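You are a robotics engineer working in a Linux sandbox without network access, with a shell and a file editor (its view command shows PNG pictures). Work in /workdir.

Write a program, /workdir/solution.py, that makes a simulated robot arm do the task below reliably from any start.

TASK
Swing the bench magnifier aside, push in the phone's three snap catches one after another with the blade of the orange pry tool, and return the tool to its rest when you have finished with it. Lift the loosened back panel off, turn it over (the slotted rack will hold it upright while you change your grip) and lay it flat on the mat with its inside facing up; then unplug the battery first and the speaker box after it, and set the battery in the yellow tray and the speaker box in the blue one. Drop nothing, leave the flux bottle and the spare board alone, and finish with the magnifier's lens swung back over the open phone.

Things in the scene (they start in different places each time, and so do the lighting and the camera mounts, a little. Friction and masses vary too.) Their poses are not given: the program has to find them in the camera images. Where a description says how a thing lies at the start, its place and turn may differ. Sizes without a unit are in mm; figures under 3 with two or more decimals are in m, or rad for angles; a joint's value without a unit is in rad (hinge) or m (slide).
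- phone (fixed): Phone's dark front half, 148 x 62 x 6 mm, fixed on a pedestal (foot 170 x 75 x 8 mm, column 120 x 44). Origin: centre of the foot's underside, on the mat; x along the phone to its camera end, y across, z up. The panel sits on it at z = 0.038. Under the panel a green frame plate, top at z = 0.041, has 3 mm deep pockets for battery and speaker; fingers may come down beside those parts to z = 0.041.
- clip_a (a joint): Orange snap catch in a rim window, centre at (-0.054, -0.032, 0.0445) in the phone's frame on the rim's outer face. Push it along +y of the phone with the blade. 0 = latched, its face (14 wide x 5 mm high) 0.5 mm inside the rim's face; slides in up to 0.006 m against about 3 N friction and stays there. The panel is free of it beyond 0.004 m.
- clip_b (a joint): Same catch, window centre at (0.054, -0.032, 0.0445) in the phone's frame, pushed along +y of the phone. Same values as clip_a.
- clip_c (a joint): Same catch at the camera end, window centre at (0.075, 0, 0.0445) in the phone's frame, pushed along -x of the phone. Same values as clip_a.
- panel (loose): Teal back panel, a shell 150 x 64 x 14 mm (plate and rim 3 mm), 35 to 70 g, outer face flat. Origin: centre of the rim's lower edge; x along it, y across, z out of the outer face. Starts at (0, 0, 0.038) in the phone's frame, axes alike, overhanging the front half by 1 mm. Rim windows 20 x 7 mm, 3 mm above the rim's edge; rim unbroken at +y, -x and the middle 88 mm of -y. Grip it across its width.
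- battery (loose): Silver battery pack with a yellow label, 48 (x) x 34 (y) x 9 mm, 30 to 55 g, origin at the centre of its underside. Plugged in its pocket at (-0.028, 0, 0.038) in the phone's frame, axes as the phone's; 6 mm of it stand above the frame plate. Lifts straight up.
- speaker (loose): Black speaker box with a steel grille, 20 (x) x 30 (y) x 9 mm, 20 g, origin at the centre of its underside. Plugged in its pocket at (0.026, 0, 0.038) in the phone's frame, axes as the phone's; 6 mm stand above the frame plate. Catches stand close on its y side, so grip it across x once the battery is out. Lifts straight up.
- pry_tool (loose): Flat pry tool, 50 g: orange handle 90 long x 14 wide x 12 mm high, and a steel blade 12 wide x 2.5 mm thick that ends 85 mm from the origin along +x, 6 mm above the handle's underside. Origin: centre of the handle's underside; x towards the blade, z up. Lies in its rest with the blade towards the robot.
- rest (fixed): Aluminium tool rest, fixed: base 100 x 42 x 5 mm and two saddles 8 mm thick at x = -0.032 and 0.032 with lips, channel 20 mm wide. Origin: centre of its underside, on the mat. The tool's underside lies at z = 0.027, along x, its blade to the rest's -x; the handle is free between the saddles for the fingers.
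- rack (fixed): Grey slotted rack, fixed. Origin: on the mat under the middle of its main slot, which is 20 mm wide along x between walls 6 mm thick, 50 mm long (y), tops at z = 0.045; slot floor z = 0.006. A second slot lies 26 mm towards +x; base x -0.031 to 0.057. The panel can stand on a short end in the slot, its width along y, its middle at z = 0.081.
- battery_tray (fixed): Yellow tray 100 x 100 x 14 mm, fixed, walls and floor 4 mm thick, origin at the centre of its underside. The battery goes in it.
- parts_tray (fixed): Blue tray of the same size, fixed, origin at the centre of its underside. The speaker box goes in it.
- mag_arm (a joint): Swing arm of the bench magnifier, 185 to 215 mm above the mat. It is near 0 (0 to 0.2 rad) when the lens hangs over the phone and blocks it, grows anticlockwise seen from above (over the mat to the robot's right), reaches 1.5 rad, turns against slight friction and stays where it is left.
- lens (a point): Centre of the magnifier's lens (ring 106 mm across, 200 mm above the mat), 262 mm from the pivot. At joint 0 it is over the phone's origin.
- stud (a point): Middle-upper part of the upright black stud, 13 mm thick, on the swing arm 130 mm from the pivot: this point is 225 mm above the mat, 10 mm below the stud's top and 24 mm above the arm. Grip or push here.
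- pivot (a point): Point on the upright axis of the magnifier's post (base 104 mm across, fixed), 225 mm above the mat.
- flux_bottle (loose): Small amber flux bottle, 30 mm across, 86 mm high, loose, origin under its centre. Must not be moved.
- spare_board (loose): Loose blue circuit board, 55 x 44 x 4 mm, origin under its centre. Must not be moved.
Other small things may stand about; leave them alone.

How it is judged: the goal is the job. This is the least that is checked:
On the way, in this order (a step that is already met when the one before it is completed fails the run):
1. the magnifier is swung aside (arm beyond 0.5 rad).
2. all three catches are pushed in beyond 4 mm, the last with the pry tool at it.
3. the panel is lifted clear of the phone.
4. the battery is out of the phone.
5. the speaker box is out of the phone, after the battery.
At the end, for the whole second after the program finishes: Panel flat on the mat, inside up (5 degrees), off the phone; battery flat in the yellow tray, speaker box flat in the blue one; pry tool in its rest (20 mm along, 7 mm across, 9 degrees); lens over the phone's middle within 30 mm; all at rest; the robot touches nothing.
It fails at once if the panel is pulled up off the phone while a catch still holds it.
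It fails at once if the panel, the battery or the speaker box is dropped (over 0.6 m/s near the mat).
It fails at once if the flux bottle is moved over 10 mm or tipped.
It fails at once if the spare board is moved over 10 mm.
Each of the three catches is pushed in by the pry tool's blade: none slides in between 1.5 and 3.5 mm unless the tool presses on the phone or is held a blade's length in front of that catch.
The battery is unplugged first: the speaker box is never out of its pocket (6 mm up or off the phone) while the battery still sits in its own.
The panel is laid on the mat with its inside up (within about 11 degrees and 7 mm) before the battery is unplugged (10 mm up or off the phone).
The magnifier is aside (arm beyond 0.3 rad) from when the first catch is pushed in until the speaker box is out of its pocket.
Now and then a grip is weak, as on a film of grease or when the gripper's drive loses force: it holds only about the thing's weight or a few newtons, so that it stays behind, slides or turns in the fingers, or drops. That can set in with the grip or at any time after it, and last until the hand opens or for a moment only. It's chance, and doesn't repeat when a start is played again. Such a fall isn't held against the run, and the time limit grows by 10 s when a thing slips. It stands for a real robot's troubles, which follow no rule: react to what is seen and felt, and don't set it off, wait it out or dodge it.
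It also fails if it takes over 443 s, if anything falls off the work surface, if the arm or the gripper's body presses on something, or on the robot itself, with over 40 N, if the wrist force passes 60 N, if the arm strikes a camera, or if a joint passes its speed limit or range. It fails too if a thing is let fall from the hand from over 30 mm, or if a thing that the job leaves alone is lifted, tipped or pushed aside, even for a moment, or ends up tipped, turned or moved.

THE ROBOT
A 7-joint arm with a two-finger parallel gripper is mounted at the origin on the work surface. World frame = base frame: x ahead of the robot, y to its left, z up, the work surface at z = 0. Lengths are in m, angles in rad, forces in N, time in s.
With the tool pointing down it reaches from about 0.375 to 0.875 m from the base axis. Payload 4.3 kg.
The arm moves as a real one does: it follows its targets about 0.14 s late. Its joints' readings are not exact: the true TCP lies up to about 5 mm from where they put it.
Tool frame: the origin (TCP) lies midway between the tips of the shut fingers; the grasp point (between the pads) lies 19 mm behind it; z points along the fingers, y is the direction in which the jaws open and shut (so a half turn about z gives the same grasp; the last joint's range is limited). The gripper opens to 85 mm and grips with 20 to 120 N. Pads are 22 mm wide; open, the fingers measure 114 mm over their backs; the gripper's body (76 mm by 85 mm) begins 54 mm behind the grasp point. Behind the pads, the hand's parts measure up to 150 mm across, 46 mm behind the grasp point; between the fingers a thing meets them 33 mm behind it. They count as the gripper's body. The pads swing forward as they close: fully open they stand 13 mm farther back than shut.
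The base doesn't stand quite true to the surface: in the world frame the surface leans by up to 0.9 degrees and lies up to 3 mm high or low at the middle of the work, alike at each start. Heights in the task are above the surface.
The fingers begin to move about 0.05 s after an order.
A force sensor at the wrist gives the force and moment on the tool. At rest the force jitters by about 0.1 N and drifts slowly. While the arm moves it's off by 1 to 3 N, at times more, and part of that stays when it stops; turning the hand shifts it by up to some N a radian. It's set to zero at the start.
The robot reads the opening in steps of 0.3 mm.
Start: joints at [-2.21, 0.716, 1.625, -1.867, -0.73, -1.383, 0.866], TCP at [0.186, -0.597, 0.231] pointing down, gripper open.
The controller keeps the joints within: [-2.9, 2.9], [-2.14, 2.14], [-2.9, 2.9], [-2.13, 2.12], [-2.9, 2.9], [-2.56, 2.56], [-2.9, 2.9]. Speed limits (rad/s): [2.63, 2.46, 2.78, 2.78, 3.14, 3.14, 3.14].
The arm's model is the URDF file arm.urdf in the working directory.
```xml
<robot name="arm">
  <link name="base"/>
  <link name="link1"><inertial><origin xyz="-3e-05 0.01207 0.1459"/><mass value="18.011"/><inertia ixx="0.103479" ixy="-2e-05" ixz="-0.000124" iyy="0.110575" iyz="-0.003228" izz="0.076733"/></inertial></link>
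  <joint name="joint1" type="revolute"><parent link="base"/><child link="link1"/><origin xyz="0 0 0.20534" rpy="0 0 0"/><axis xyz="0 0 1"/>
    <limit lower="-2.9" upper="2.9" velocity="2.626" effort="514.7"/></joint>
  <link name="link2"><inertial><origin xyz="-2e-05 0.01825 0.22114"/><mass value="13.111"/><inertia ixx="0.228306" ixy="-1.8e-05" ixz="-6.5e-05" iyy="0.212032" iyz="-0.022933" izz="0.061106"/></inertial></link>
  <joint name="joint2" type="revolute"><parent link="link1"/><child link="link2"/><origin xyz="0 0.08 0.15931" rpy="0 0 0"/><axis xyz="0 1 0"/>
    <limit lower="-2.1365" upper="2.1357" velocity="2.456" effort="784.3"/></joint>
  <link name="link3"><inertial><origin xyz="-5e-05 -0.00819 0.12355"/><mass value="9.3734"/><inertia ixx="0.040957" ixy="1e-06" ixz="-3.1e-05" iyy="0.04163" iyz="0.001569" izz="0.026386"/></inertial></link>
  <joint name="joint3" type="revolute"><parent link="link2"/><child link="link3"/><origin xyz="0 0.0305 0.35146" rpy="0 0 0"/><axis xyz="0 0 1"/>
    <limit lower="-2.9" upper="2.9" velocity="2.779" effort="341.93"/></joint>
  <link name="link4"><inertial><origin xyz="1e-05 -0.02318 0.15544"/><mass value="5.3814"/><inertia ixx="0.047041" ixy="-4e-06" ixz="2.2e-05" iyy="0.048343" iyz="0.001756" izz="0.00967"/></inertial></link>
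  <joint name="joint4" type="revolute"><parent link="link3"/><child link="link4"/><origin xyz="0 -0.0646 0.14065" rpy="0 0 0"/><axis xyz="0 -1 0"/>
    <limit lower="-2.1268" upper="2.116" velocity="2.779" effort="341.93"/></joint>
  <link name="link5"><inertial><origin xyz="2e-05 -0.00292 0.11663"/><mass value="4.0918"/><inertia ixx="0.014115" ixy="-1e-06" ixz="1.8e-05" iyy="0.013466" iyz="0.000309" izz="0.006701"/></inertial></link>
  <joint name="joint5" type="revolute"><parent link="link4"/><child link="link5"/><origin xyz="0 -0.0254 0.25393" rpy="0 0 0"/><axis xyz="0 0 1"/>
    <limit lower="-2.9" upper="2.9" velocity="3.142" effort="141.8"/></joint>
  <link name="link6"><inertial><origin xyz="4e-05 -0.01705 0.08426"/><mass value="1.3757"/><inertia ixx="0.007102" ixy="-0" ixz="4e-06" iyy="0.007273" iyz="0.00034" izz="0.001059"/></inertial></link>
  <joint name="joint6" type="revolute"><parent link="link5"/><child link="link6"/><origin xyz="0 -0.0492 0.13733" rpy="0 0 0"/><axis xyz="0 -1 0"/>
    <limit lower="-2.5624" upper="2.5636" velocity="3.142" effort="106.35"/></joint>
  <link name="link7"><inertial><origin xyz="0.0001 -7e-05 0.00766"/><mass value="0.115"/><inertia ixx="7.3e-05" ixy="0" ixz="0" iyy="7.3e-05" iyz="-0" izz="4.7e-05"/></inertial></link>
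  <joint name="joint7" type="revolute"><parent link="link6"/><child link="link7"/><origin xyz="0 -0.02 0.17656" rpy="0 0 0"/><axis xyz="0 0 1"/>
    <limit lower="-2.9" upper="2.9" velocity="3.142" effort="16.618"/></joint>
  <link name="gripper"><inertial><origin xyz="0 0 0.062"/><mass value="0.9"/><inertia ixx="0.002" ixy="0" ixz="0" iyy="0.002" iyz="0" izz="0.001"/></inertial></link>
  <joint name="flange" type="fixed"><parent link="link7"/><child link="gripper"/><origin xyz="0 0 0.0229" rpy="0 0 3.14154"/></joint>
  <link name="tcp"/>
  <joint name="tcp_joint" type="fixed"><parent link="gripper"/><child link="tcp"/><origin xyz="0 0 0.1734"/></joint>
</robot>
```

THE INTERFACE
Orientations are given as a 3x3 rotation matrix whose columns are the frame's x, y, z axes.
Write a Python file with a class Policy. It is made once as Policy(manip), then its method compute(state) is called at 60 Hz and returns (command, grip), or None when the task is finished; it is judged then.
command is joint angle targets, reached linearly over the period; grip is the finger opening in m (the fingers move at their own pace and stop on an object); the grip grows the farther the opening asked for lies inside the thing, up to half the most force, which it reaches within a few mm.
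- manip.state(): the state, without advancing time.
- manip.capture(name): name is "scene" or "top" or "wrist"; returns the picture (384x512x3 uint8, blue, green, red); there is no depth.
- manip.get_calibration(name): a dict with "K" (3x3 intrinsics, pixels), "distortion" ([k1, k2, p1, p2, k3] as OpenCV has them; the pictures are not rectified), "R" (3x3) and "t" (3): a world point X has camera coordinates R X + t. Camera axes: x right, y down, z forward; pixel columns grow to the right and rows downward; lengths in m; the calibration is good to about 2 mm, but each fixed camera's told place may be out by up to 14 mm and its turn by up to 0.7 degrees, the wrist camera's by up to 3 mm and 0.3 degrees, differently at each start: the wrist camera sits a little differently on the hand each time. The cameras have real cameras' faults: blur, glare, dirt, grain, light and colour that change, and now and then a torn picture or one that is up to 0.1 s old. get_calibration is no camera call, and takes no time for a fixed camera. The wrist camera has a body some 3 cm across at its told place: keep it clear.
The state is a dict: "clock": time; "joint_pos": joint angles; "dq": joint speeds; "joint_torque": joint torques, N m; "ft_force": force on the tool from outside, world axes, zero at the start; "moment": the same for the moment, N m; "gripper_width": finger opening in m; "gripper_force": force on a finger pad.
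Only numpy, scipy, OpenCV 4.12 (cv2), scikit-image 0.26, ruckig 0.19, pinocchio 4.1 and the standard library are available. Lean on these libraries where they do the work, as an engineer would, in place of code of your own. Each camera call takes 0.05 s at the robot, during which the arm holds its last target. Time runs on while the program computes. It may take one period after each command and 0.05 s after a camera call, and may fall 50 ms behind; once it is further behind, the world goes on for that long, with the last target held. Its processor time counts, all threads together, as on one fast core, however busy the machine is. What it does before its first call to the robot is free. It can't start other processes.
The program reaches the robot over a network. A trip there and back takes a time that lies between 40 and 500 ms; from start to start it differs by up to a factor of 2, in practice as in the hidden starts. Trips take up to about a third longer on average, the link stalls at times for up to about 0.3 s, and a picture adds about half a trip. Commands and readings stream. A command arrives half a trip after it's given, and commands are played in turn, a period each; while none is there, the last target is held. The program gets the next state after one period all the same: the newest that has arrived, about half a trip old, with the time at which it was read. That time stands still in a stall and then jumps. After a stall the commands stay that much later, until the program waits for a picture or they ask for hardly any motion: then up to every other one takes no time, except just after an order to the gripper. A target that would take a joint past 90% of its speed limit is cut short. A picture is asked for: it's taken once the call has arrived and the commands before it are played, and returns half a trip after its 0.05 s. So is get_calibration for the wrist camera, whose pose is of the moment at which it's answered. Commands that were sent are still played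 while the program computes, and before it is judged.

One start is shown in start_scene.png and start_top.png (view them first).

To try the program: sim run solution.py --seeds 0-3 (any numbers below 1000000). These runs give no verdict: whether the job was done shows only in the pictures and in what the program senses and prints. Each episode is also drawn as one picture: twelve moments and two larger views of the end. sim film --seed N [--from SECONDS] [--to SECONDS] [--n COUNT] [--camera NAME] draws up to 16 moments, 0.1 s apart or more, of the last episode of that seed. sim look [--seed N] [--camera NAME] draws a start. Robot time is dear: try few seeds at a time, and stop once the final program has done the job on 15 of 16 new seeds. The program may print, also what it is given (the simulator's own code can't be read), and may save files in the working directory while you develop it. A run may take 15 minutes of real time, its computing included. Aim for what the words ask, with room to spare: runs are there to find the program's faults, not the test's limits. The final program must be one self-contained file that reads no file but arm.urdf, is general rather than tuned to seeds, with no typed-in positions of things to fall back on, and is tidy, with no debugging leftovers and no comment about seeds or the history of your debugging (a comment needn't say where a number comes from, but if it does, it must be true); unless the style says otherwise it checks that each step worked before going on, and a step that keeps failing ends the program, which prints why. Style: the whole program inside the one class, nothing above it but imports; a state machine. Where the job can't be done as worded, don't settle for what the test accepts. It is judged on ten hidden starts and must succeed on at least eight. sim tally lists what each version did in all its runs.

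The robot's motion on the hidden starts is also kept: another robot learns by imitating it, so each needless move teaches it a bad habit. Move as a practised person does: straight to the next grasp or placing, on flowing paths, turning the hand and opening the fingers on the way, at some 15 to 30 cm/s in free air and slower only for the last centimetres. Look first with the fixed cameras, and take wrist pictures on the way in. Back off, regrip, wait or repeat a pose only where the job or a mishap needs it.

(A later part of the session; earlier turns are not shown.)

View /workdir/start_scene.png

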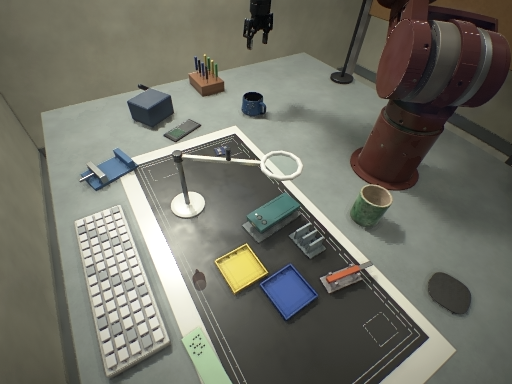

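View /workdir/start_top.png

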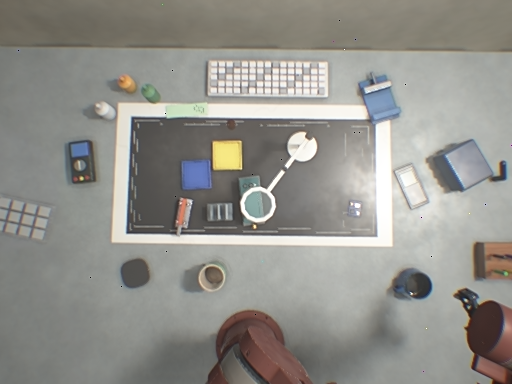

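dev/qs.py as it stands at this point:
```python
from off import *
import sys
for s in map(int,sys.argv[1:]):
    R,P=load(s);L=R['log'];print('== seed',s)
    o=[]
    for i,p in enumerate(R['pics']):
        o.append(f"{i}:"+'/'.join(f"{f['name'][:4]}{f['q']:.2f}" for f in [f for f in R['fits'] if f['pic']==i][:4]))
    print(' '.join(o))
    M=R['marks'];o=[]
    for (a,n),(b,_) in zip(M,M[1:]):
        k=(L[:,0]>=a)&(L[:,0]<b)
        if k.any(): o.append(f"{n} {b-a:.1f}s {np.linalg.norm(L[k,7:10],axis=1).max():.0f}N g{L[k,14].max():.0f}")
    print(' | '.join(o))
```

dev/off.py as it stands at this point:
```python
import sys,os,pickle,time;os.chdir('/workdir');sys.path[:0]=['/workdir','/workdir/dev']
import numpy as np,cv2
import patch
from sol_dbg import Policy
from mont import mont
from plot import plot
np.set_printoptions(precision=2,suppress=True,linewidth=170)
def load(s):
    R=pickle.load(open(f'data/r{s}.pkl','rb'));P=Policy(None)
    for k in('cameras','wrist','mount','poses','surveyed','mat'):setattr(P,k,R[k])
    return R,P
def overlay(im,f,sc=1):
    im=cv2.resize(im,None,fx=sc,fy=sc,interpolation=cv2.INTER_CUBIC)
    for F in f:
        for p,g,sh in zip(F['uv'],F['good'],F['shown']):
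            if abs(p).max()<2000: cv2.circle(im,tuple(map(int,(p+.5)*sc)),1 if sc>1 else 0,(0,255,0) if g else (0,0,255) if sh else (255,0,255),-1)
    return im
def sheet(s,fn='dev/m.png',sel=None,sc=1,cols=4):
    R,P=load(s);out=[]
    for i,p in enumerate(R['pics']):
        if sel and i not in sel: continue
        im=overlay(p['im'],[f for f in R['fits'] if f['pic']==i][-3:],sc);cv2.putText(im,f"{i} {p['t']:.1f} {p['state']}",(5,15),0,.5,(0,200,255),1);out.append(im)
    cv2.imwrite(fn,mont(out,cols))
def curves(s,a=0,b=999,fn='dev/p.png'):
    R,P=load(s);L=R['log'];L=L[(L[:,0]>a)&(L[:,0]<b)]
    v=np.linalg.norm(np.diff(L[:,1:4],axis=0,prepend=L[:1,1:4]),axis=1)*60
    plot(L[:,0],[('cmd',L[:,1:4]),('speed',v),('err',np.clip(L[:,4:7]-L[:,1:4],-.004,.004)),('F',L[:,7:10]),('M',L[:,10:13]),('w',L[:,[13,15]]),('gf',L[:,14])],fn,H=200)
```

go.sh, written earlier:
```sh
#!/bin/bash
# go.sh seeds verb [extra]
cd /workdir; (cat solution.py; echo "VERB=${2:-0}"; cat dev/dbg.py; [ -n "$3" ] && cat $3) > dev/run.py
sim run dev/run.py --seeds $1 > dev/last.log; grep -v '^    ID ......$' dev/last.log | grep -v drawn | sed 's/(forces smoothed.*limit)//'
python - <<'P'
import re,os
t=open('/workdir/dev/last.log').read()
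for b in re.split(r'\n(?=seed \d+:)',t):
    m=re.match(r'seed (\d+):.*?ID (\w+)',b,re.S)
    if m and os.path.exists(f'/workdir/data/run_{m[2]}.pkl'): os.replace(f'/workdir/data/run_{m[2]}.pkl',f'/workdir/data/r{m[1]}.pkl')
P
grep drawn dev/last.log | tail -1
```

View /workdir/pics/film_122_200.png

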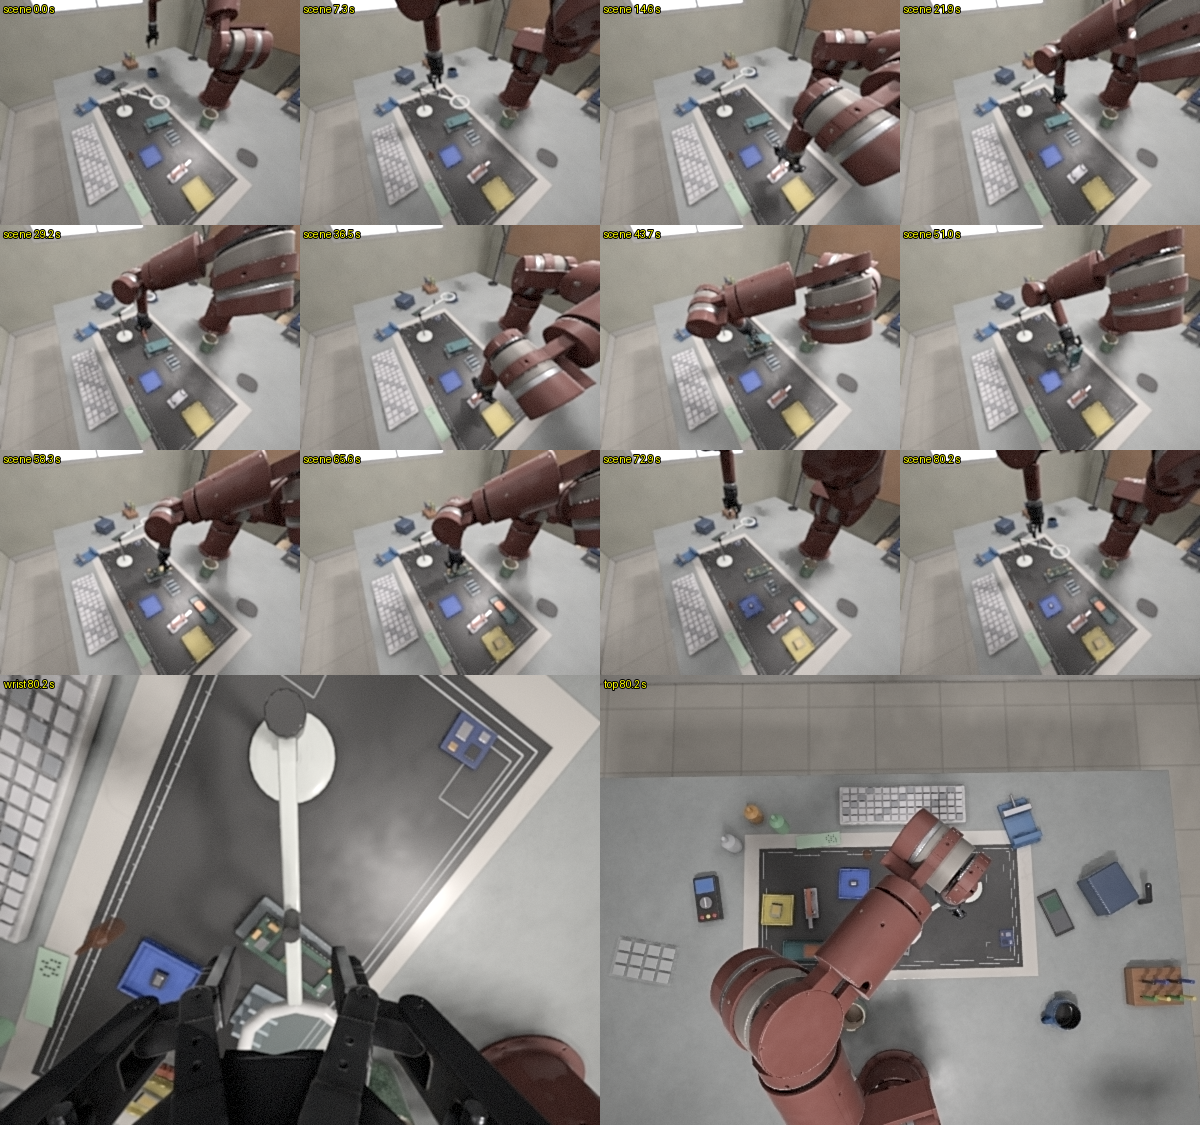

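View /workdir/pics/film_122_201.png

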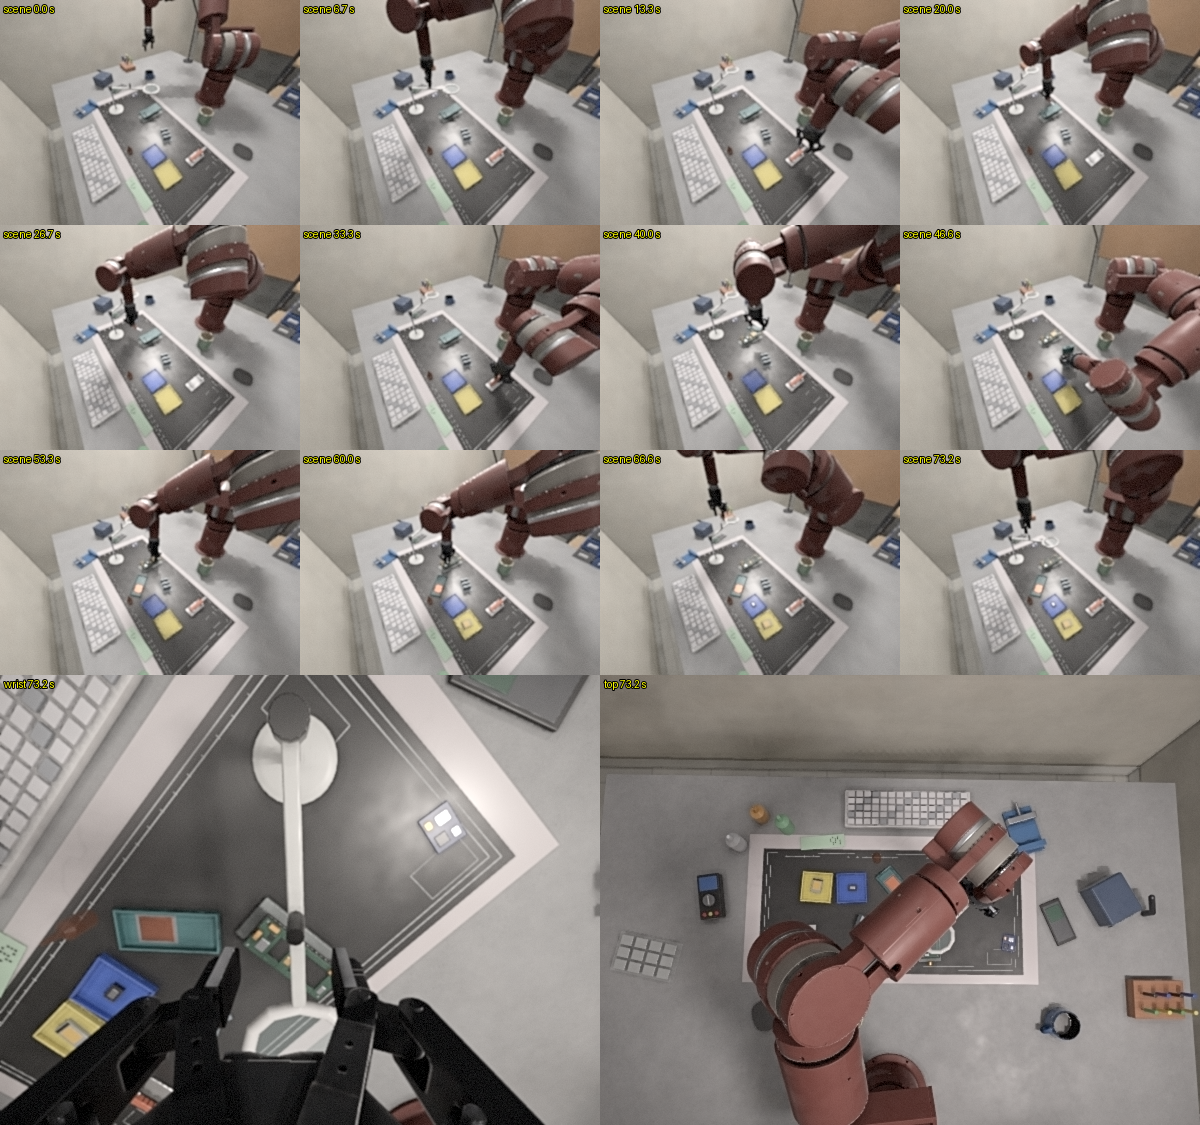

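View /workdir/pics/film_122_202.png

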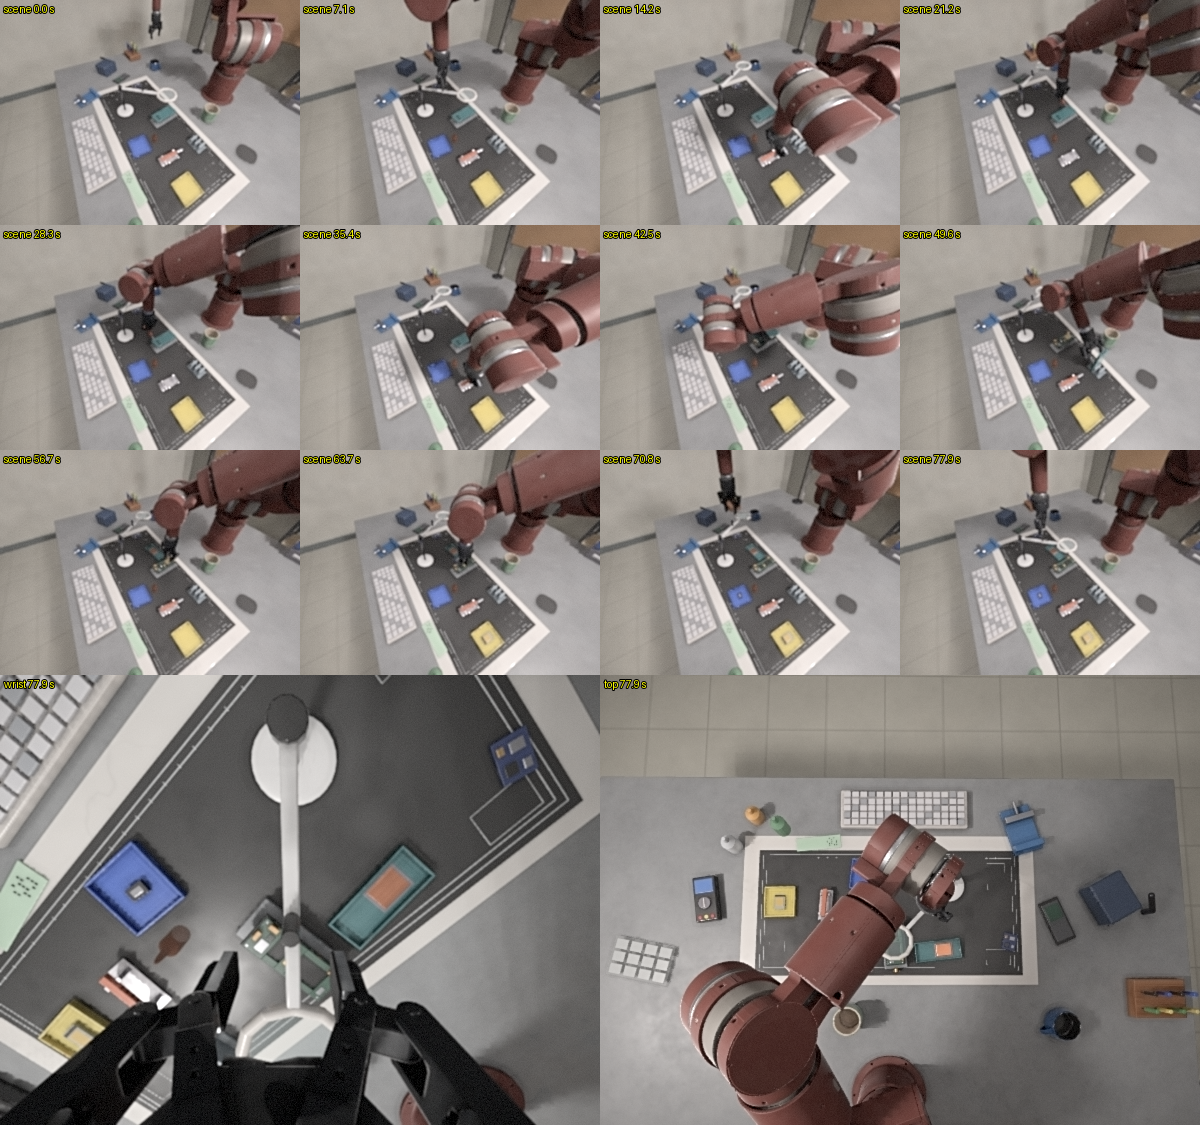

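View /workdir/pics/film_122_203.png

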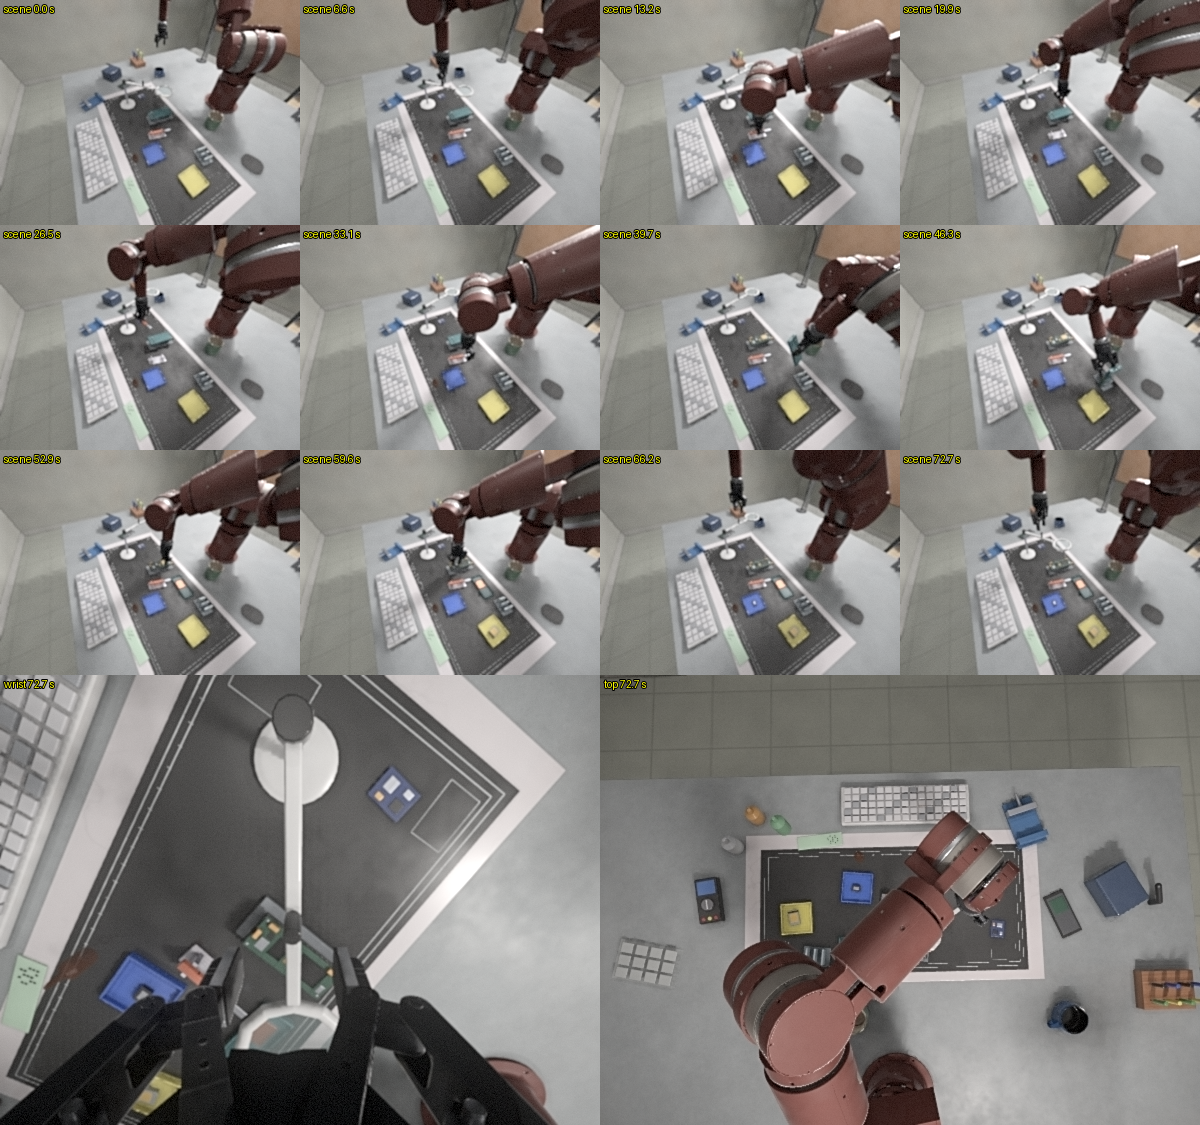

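```bash
cd /workdir; sim run solution.py --seeds 204-209
```

```text
seed 204: ran (84.98 s, 0.62 s of it while the program computed)
  peaks (forces smoothed over 0.04 s; joint_speed as a share of its limit): {'wrist_N': 24.07, 'joint_speed': 0.6}
  printed:
    15.3 s: the grip on the tool slackened
    17.6 s: the tool has shifted 7 mm in the fingers
    22.6 s: the tool needs a fresh grip
seed 205: ran (86.03 s, 0.61 s of it while the program computed)
  peaks (forces smoothed over 0.04 s; joint_speed as a share of its limit): {'wrist_N': 17.02, 'joint_speed': 0.62}
  printed:
    16.2 s: the grip on the tool slackened
    24.4 s: the tool needs a fresh grip
seed 206: ran (57.55 s, 4.87 s of it while the program computed)
  peaks (forces smoothed over 0.04 s; joint_speed as a share of its limit): {'wrist_N': 14.86, 'joint_speed': 0.6}
  printed:
    43.8 s: the panel has shifted 61 mm in the fingers
    46.9 s: the panel isn't standing in the rack
    Stopped in state take_panel: the panel lies so that it can't be gripped and turned over
seed 207: ran (75.05 s, 0.56 s of it while the program computed)
  peaks (forces smoothed over 0.04 s; joint_speed as a share of its limit): {'wrist_N': 22.81, 'joint_speed': 0.6}
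  printed:
    14.6 s: the grip on the tool slackened
    15.5 s: the tool slipped out of the fingers
seed 208: ran (77.13 s, 0.49 s of it while the program computed)
  peaks (forces smoothed over 0.04 s; joint_speed as a share of its limit): {'wrist_N': 22.88, 'joint_speed': 0.6}
seed 209: ran (77.66 s, 0.56 s of it while the program computed)
  peaks (forces smoothed over 0.04 s; joint_speed as a share of its limit): {'wrist_N': 23.31, 'joint_speed': 0.6}
seed 204 drawn, picture: /workdir/pics/film_128_204.png
seed 205 drawn, picture: /workdir/pics/film_128_205.png
seed 206 drawn, picture: /workdir/pics/film_128_206.png
seed 207 drawn, picture: /workdir/pics/film_128_207.png
seed 208 drawn, picture: /workdir/pics/film_128_208.png
seed 209 drawn, picture: /workdir/pics/film_128_209.png
6 run
```

View /workdir/pics/film_128_206.png

```bash
cd /workdir; sim film --seed 206 --from 38 --to 48 --n 16 --camera wrist; sim film --seed 206 --from 38 --to 48 --n 16 --camera scene
```

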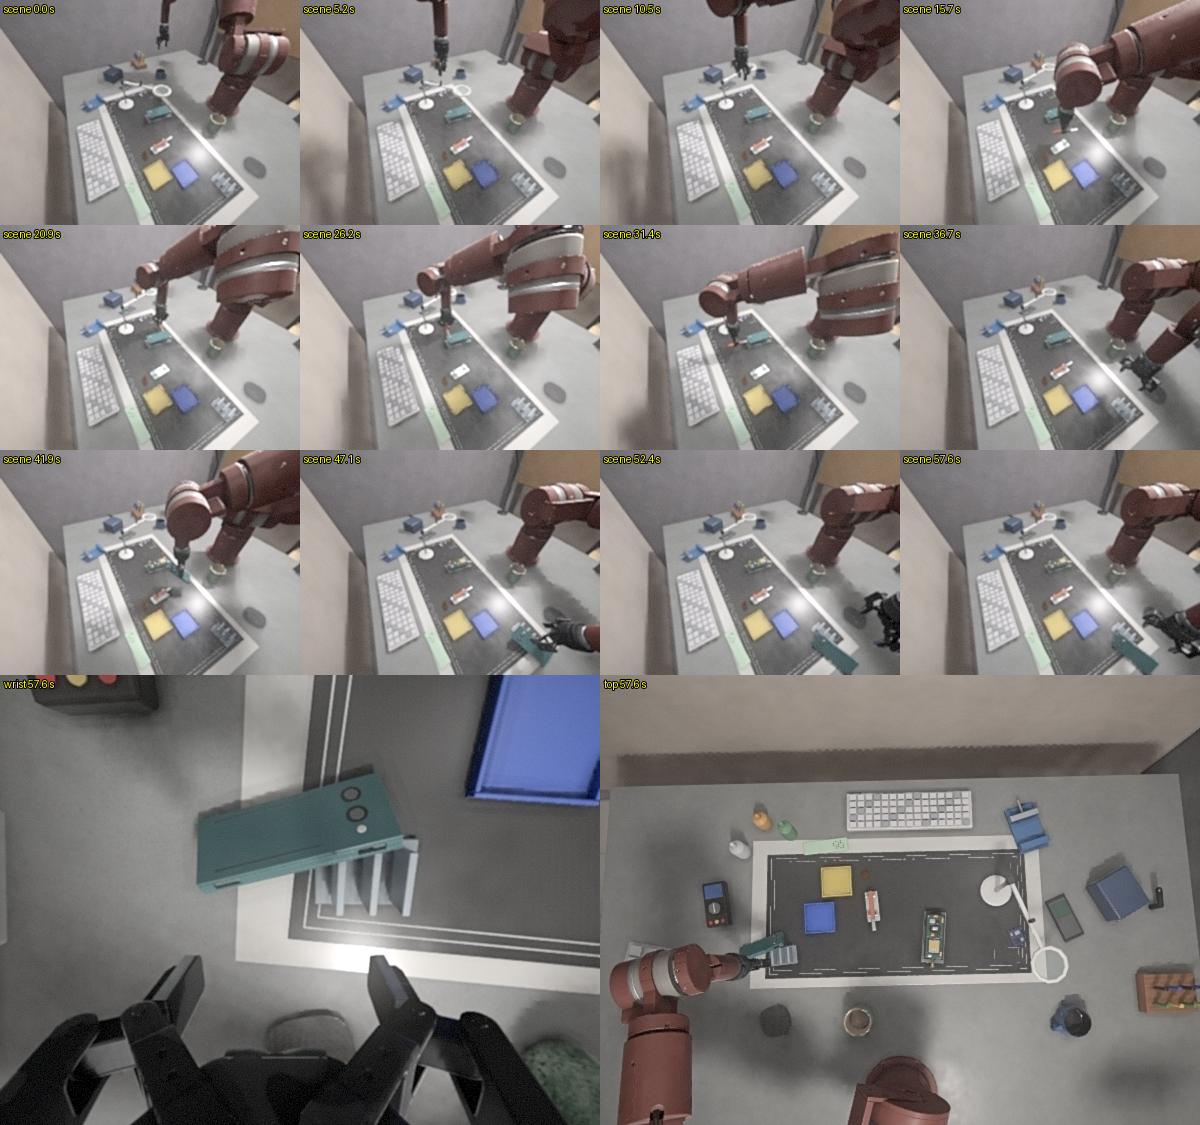

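```text
picture: /workdir/pics/part_8_206.png
picture: /workdir/pics/part_9_206.png
```

View /workdir/pics/part_8_206.png

View /workdir/pics/part_9_206.png

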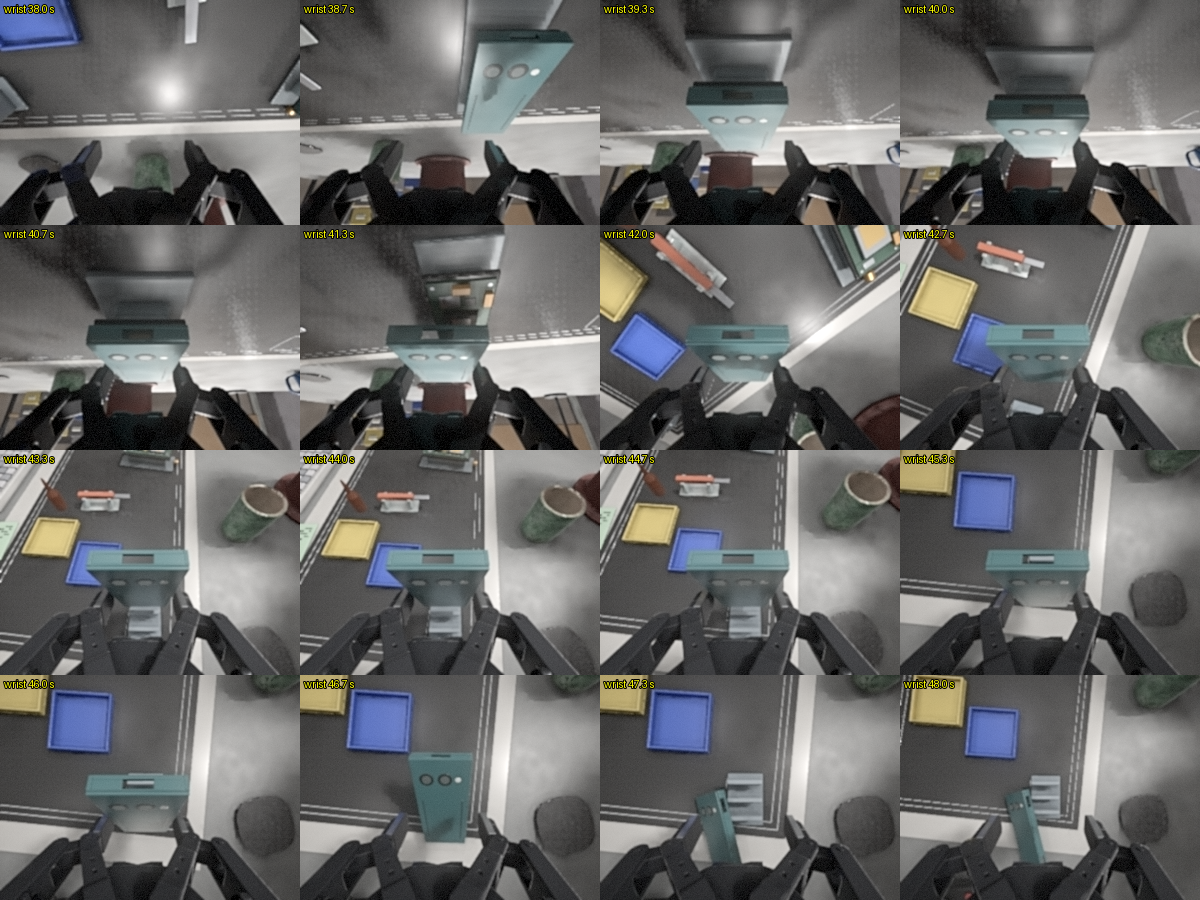

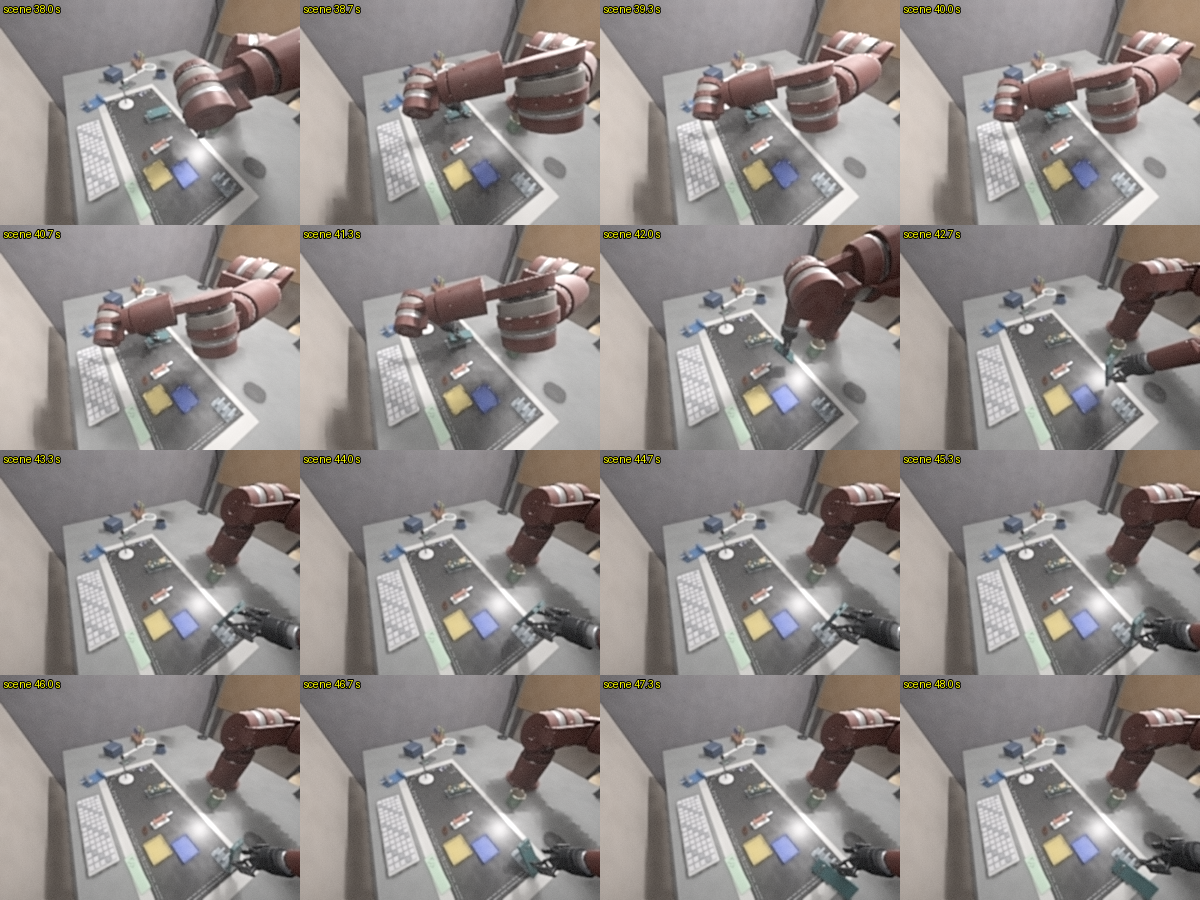

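```bash
cd /workdir/dev; ./go.sh 206 0; python qs.py 206; python - <<'EOF'
from off import *
R,P=load(206)
print([(i,p['state'],p['held']) for i,p in enumerate(R['pics'])])
EOF
```

```text
seed 206: ran (77.76 s, 0.72 s of it while the program computed)
  peaks : {'wrist_N': 21.51, 'joint_speed': 0.6}
  printed:
    ID 07f723 END done
1 run
seed 206 drawn, picture: /workdir/pics/film_129_206.png
== seed 206
0:hand0.94/hand0.94 1:magn0.82/phon0.75 2:magn0.71 3:tool0.72 4:phon0.95/bott0.19/tool0.91/tool0.97 5:tool0.85 6:rack0.60 7:pane0.63/pane0.63/pane0.63 8:stan0.64 9:pane0.81 10:yell0.81 11:blue0.76 12:magn0.78 13:magn0.83
swing_aside 9.0s 5N g2 | take_tool 5.4s 4N g6 | sight_phone 3.0s 11N g25 | push_catch 4.0s 7N g24 | push_catch 4.9s 10N g24 | push_catch 4.7s 12N g24 | return_tool 3.4s 12N g24 | sight_rack 2.7s 3N g0 | take_panel 3.4s 4N g4 | rack_panel 6.0s 15N g24 | regrip_panel 2.7s 6N g11 | lay_panel 3.8s 7N g22 | take_part 3.5s 15N g12 | tray_part 3.8s 22N g19 | take_part 3.3s 5N g10 | tray_part 3.8s 9N g19 | swing_back 7.7s 4N g1 | withdraw 1.1s 2N g0
[(0, 'survey', None), (1, 'swing_aside', None), (2, 'swing_aside', None), (3, 'take_tool', None), (4, 'sight_phone', 'tool'), (5, 'return_tool', None), (6, 'sight_rack', None), (7, 'rack_panel', 'panel'), (8, 'rack_panel', None), (9, 'lay_panel', None), (10, 'tray_part', None), (11, 'tray_part', None), (12, 'swing_back', None), (13, 'swing_back', None)]
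```

```bash
cd /workdir/dev; python - <<'EOF'
from off import *
sheet(206,sel=[7,8],sc=2,cols=2)
R,P=load(206);p=R['pics'][7]
v=P.make_view(p['im'],p['hand'],p['opening']);P.poses=dict(p['poses'])
hand=v['hand'];shape=P.shapes['panel'];expected=hand@p['in_hand']
pads=P.apply(hand,[0,0,-.005-P.setback(p['opening'])])
starts=P.sweep(shape,v,P.turned(expected,hand[:3,1],pads,.9,.05),expected[:3,::2].T[:2],.036,.003)
ims=[]
for s in starts[:16]:
    T,q=P.fit(shape,s,v,2*P.SLIPPED,own=True,reaches=P.FAR_REACHES[2:])
    m=np.linalg.norm(P.apply(T-expected,[[x,0,.006] for x in(-.08,.08)]),axis=1).max()
    L=P.last;print(round(q,2),round(m*1e3),L['good'].sum(),L['shown'].sum(),len(L['shown']))
    ims.append(overlay(p['im'],[L]))
cv2.imwrite('dev/p.png',mont(ims[:12],4))
EOF
```

View /workdir/dev/m.png

View /workdir/dev/p.png

```text
0.54 44 77 143 143
0.53 41 76 144 144
0.65 1 91 140 167
0.53 77 91 173 173
0.46 50 66 144 144
0.48 32 70 145 146
0.12 79 22 179 179
0.49 21 70 142 151
0.81 59 113 140 140
0.51 19 82 160 195
0.65 5 90 139 164
0.49 6 69 140 161
0.46 86 69 149 149
0.52 18 75 145 177
0.5 21 72 145 177
0.46 28 64 138 159
```

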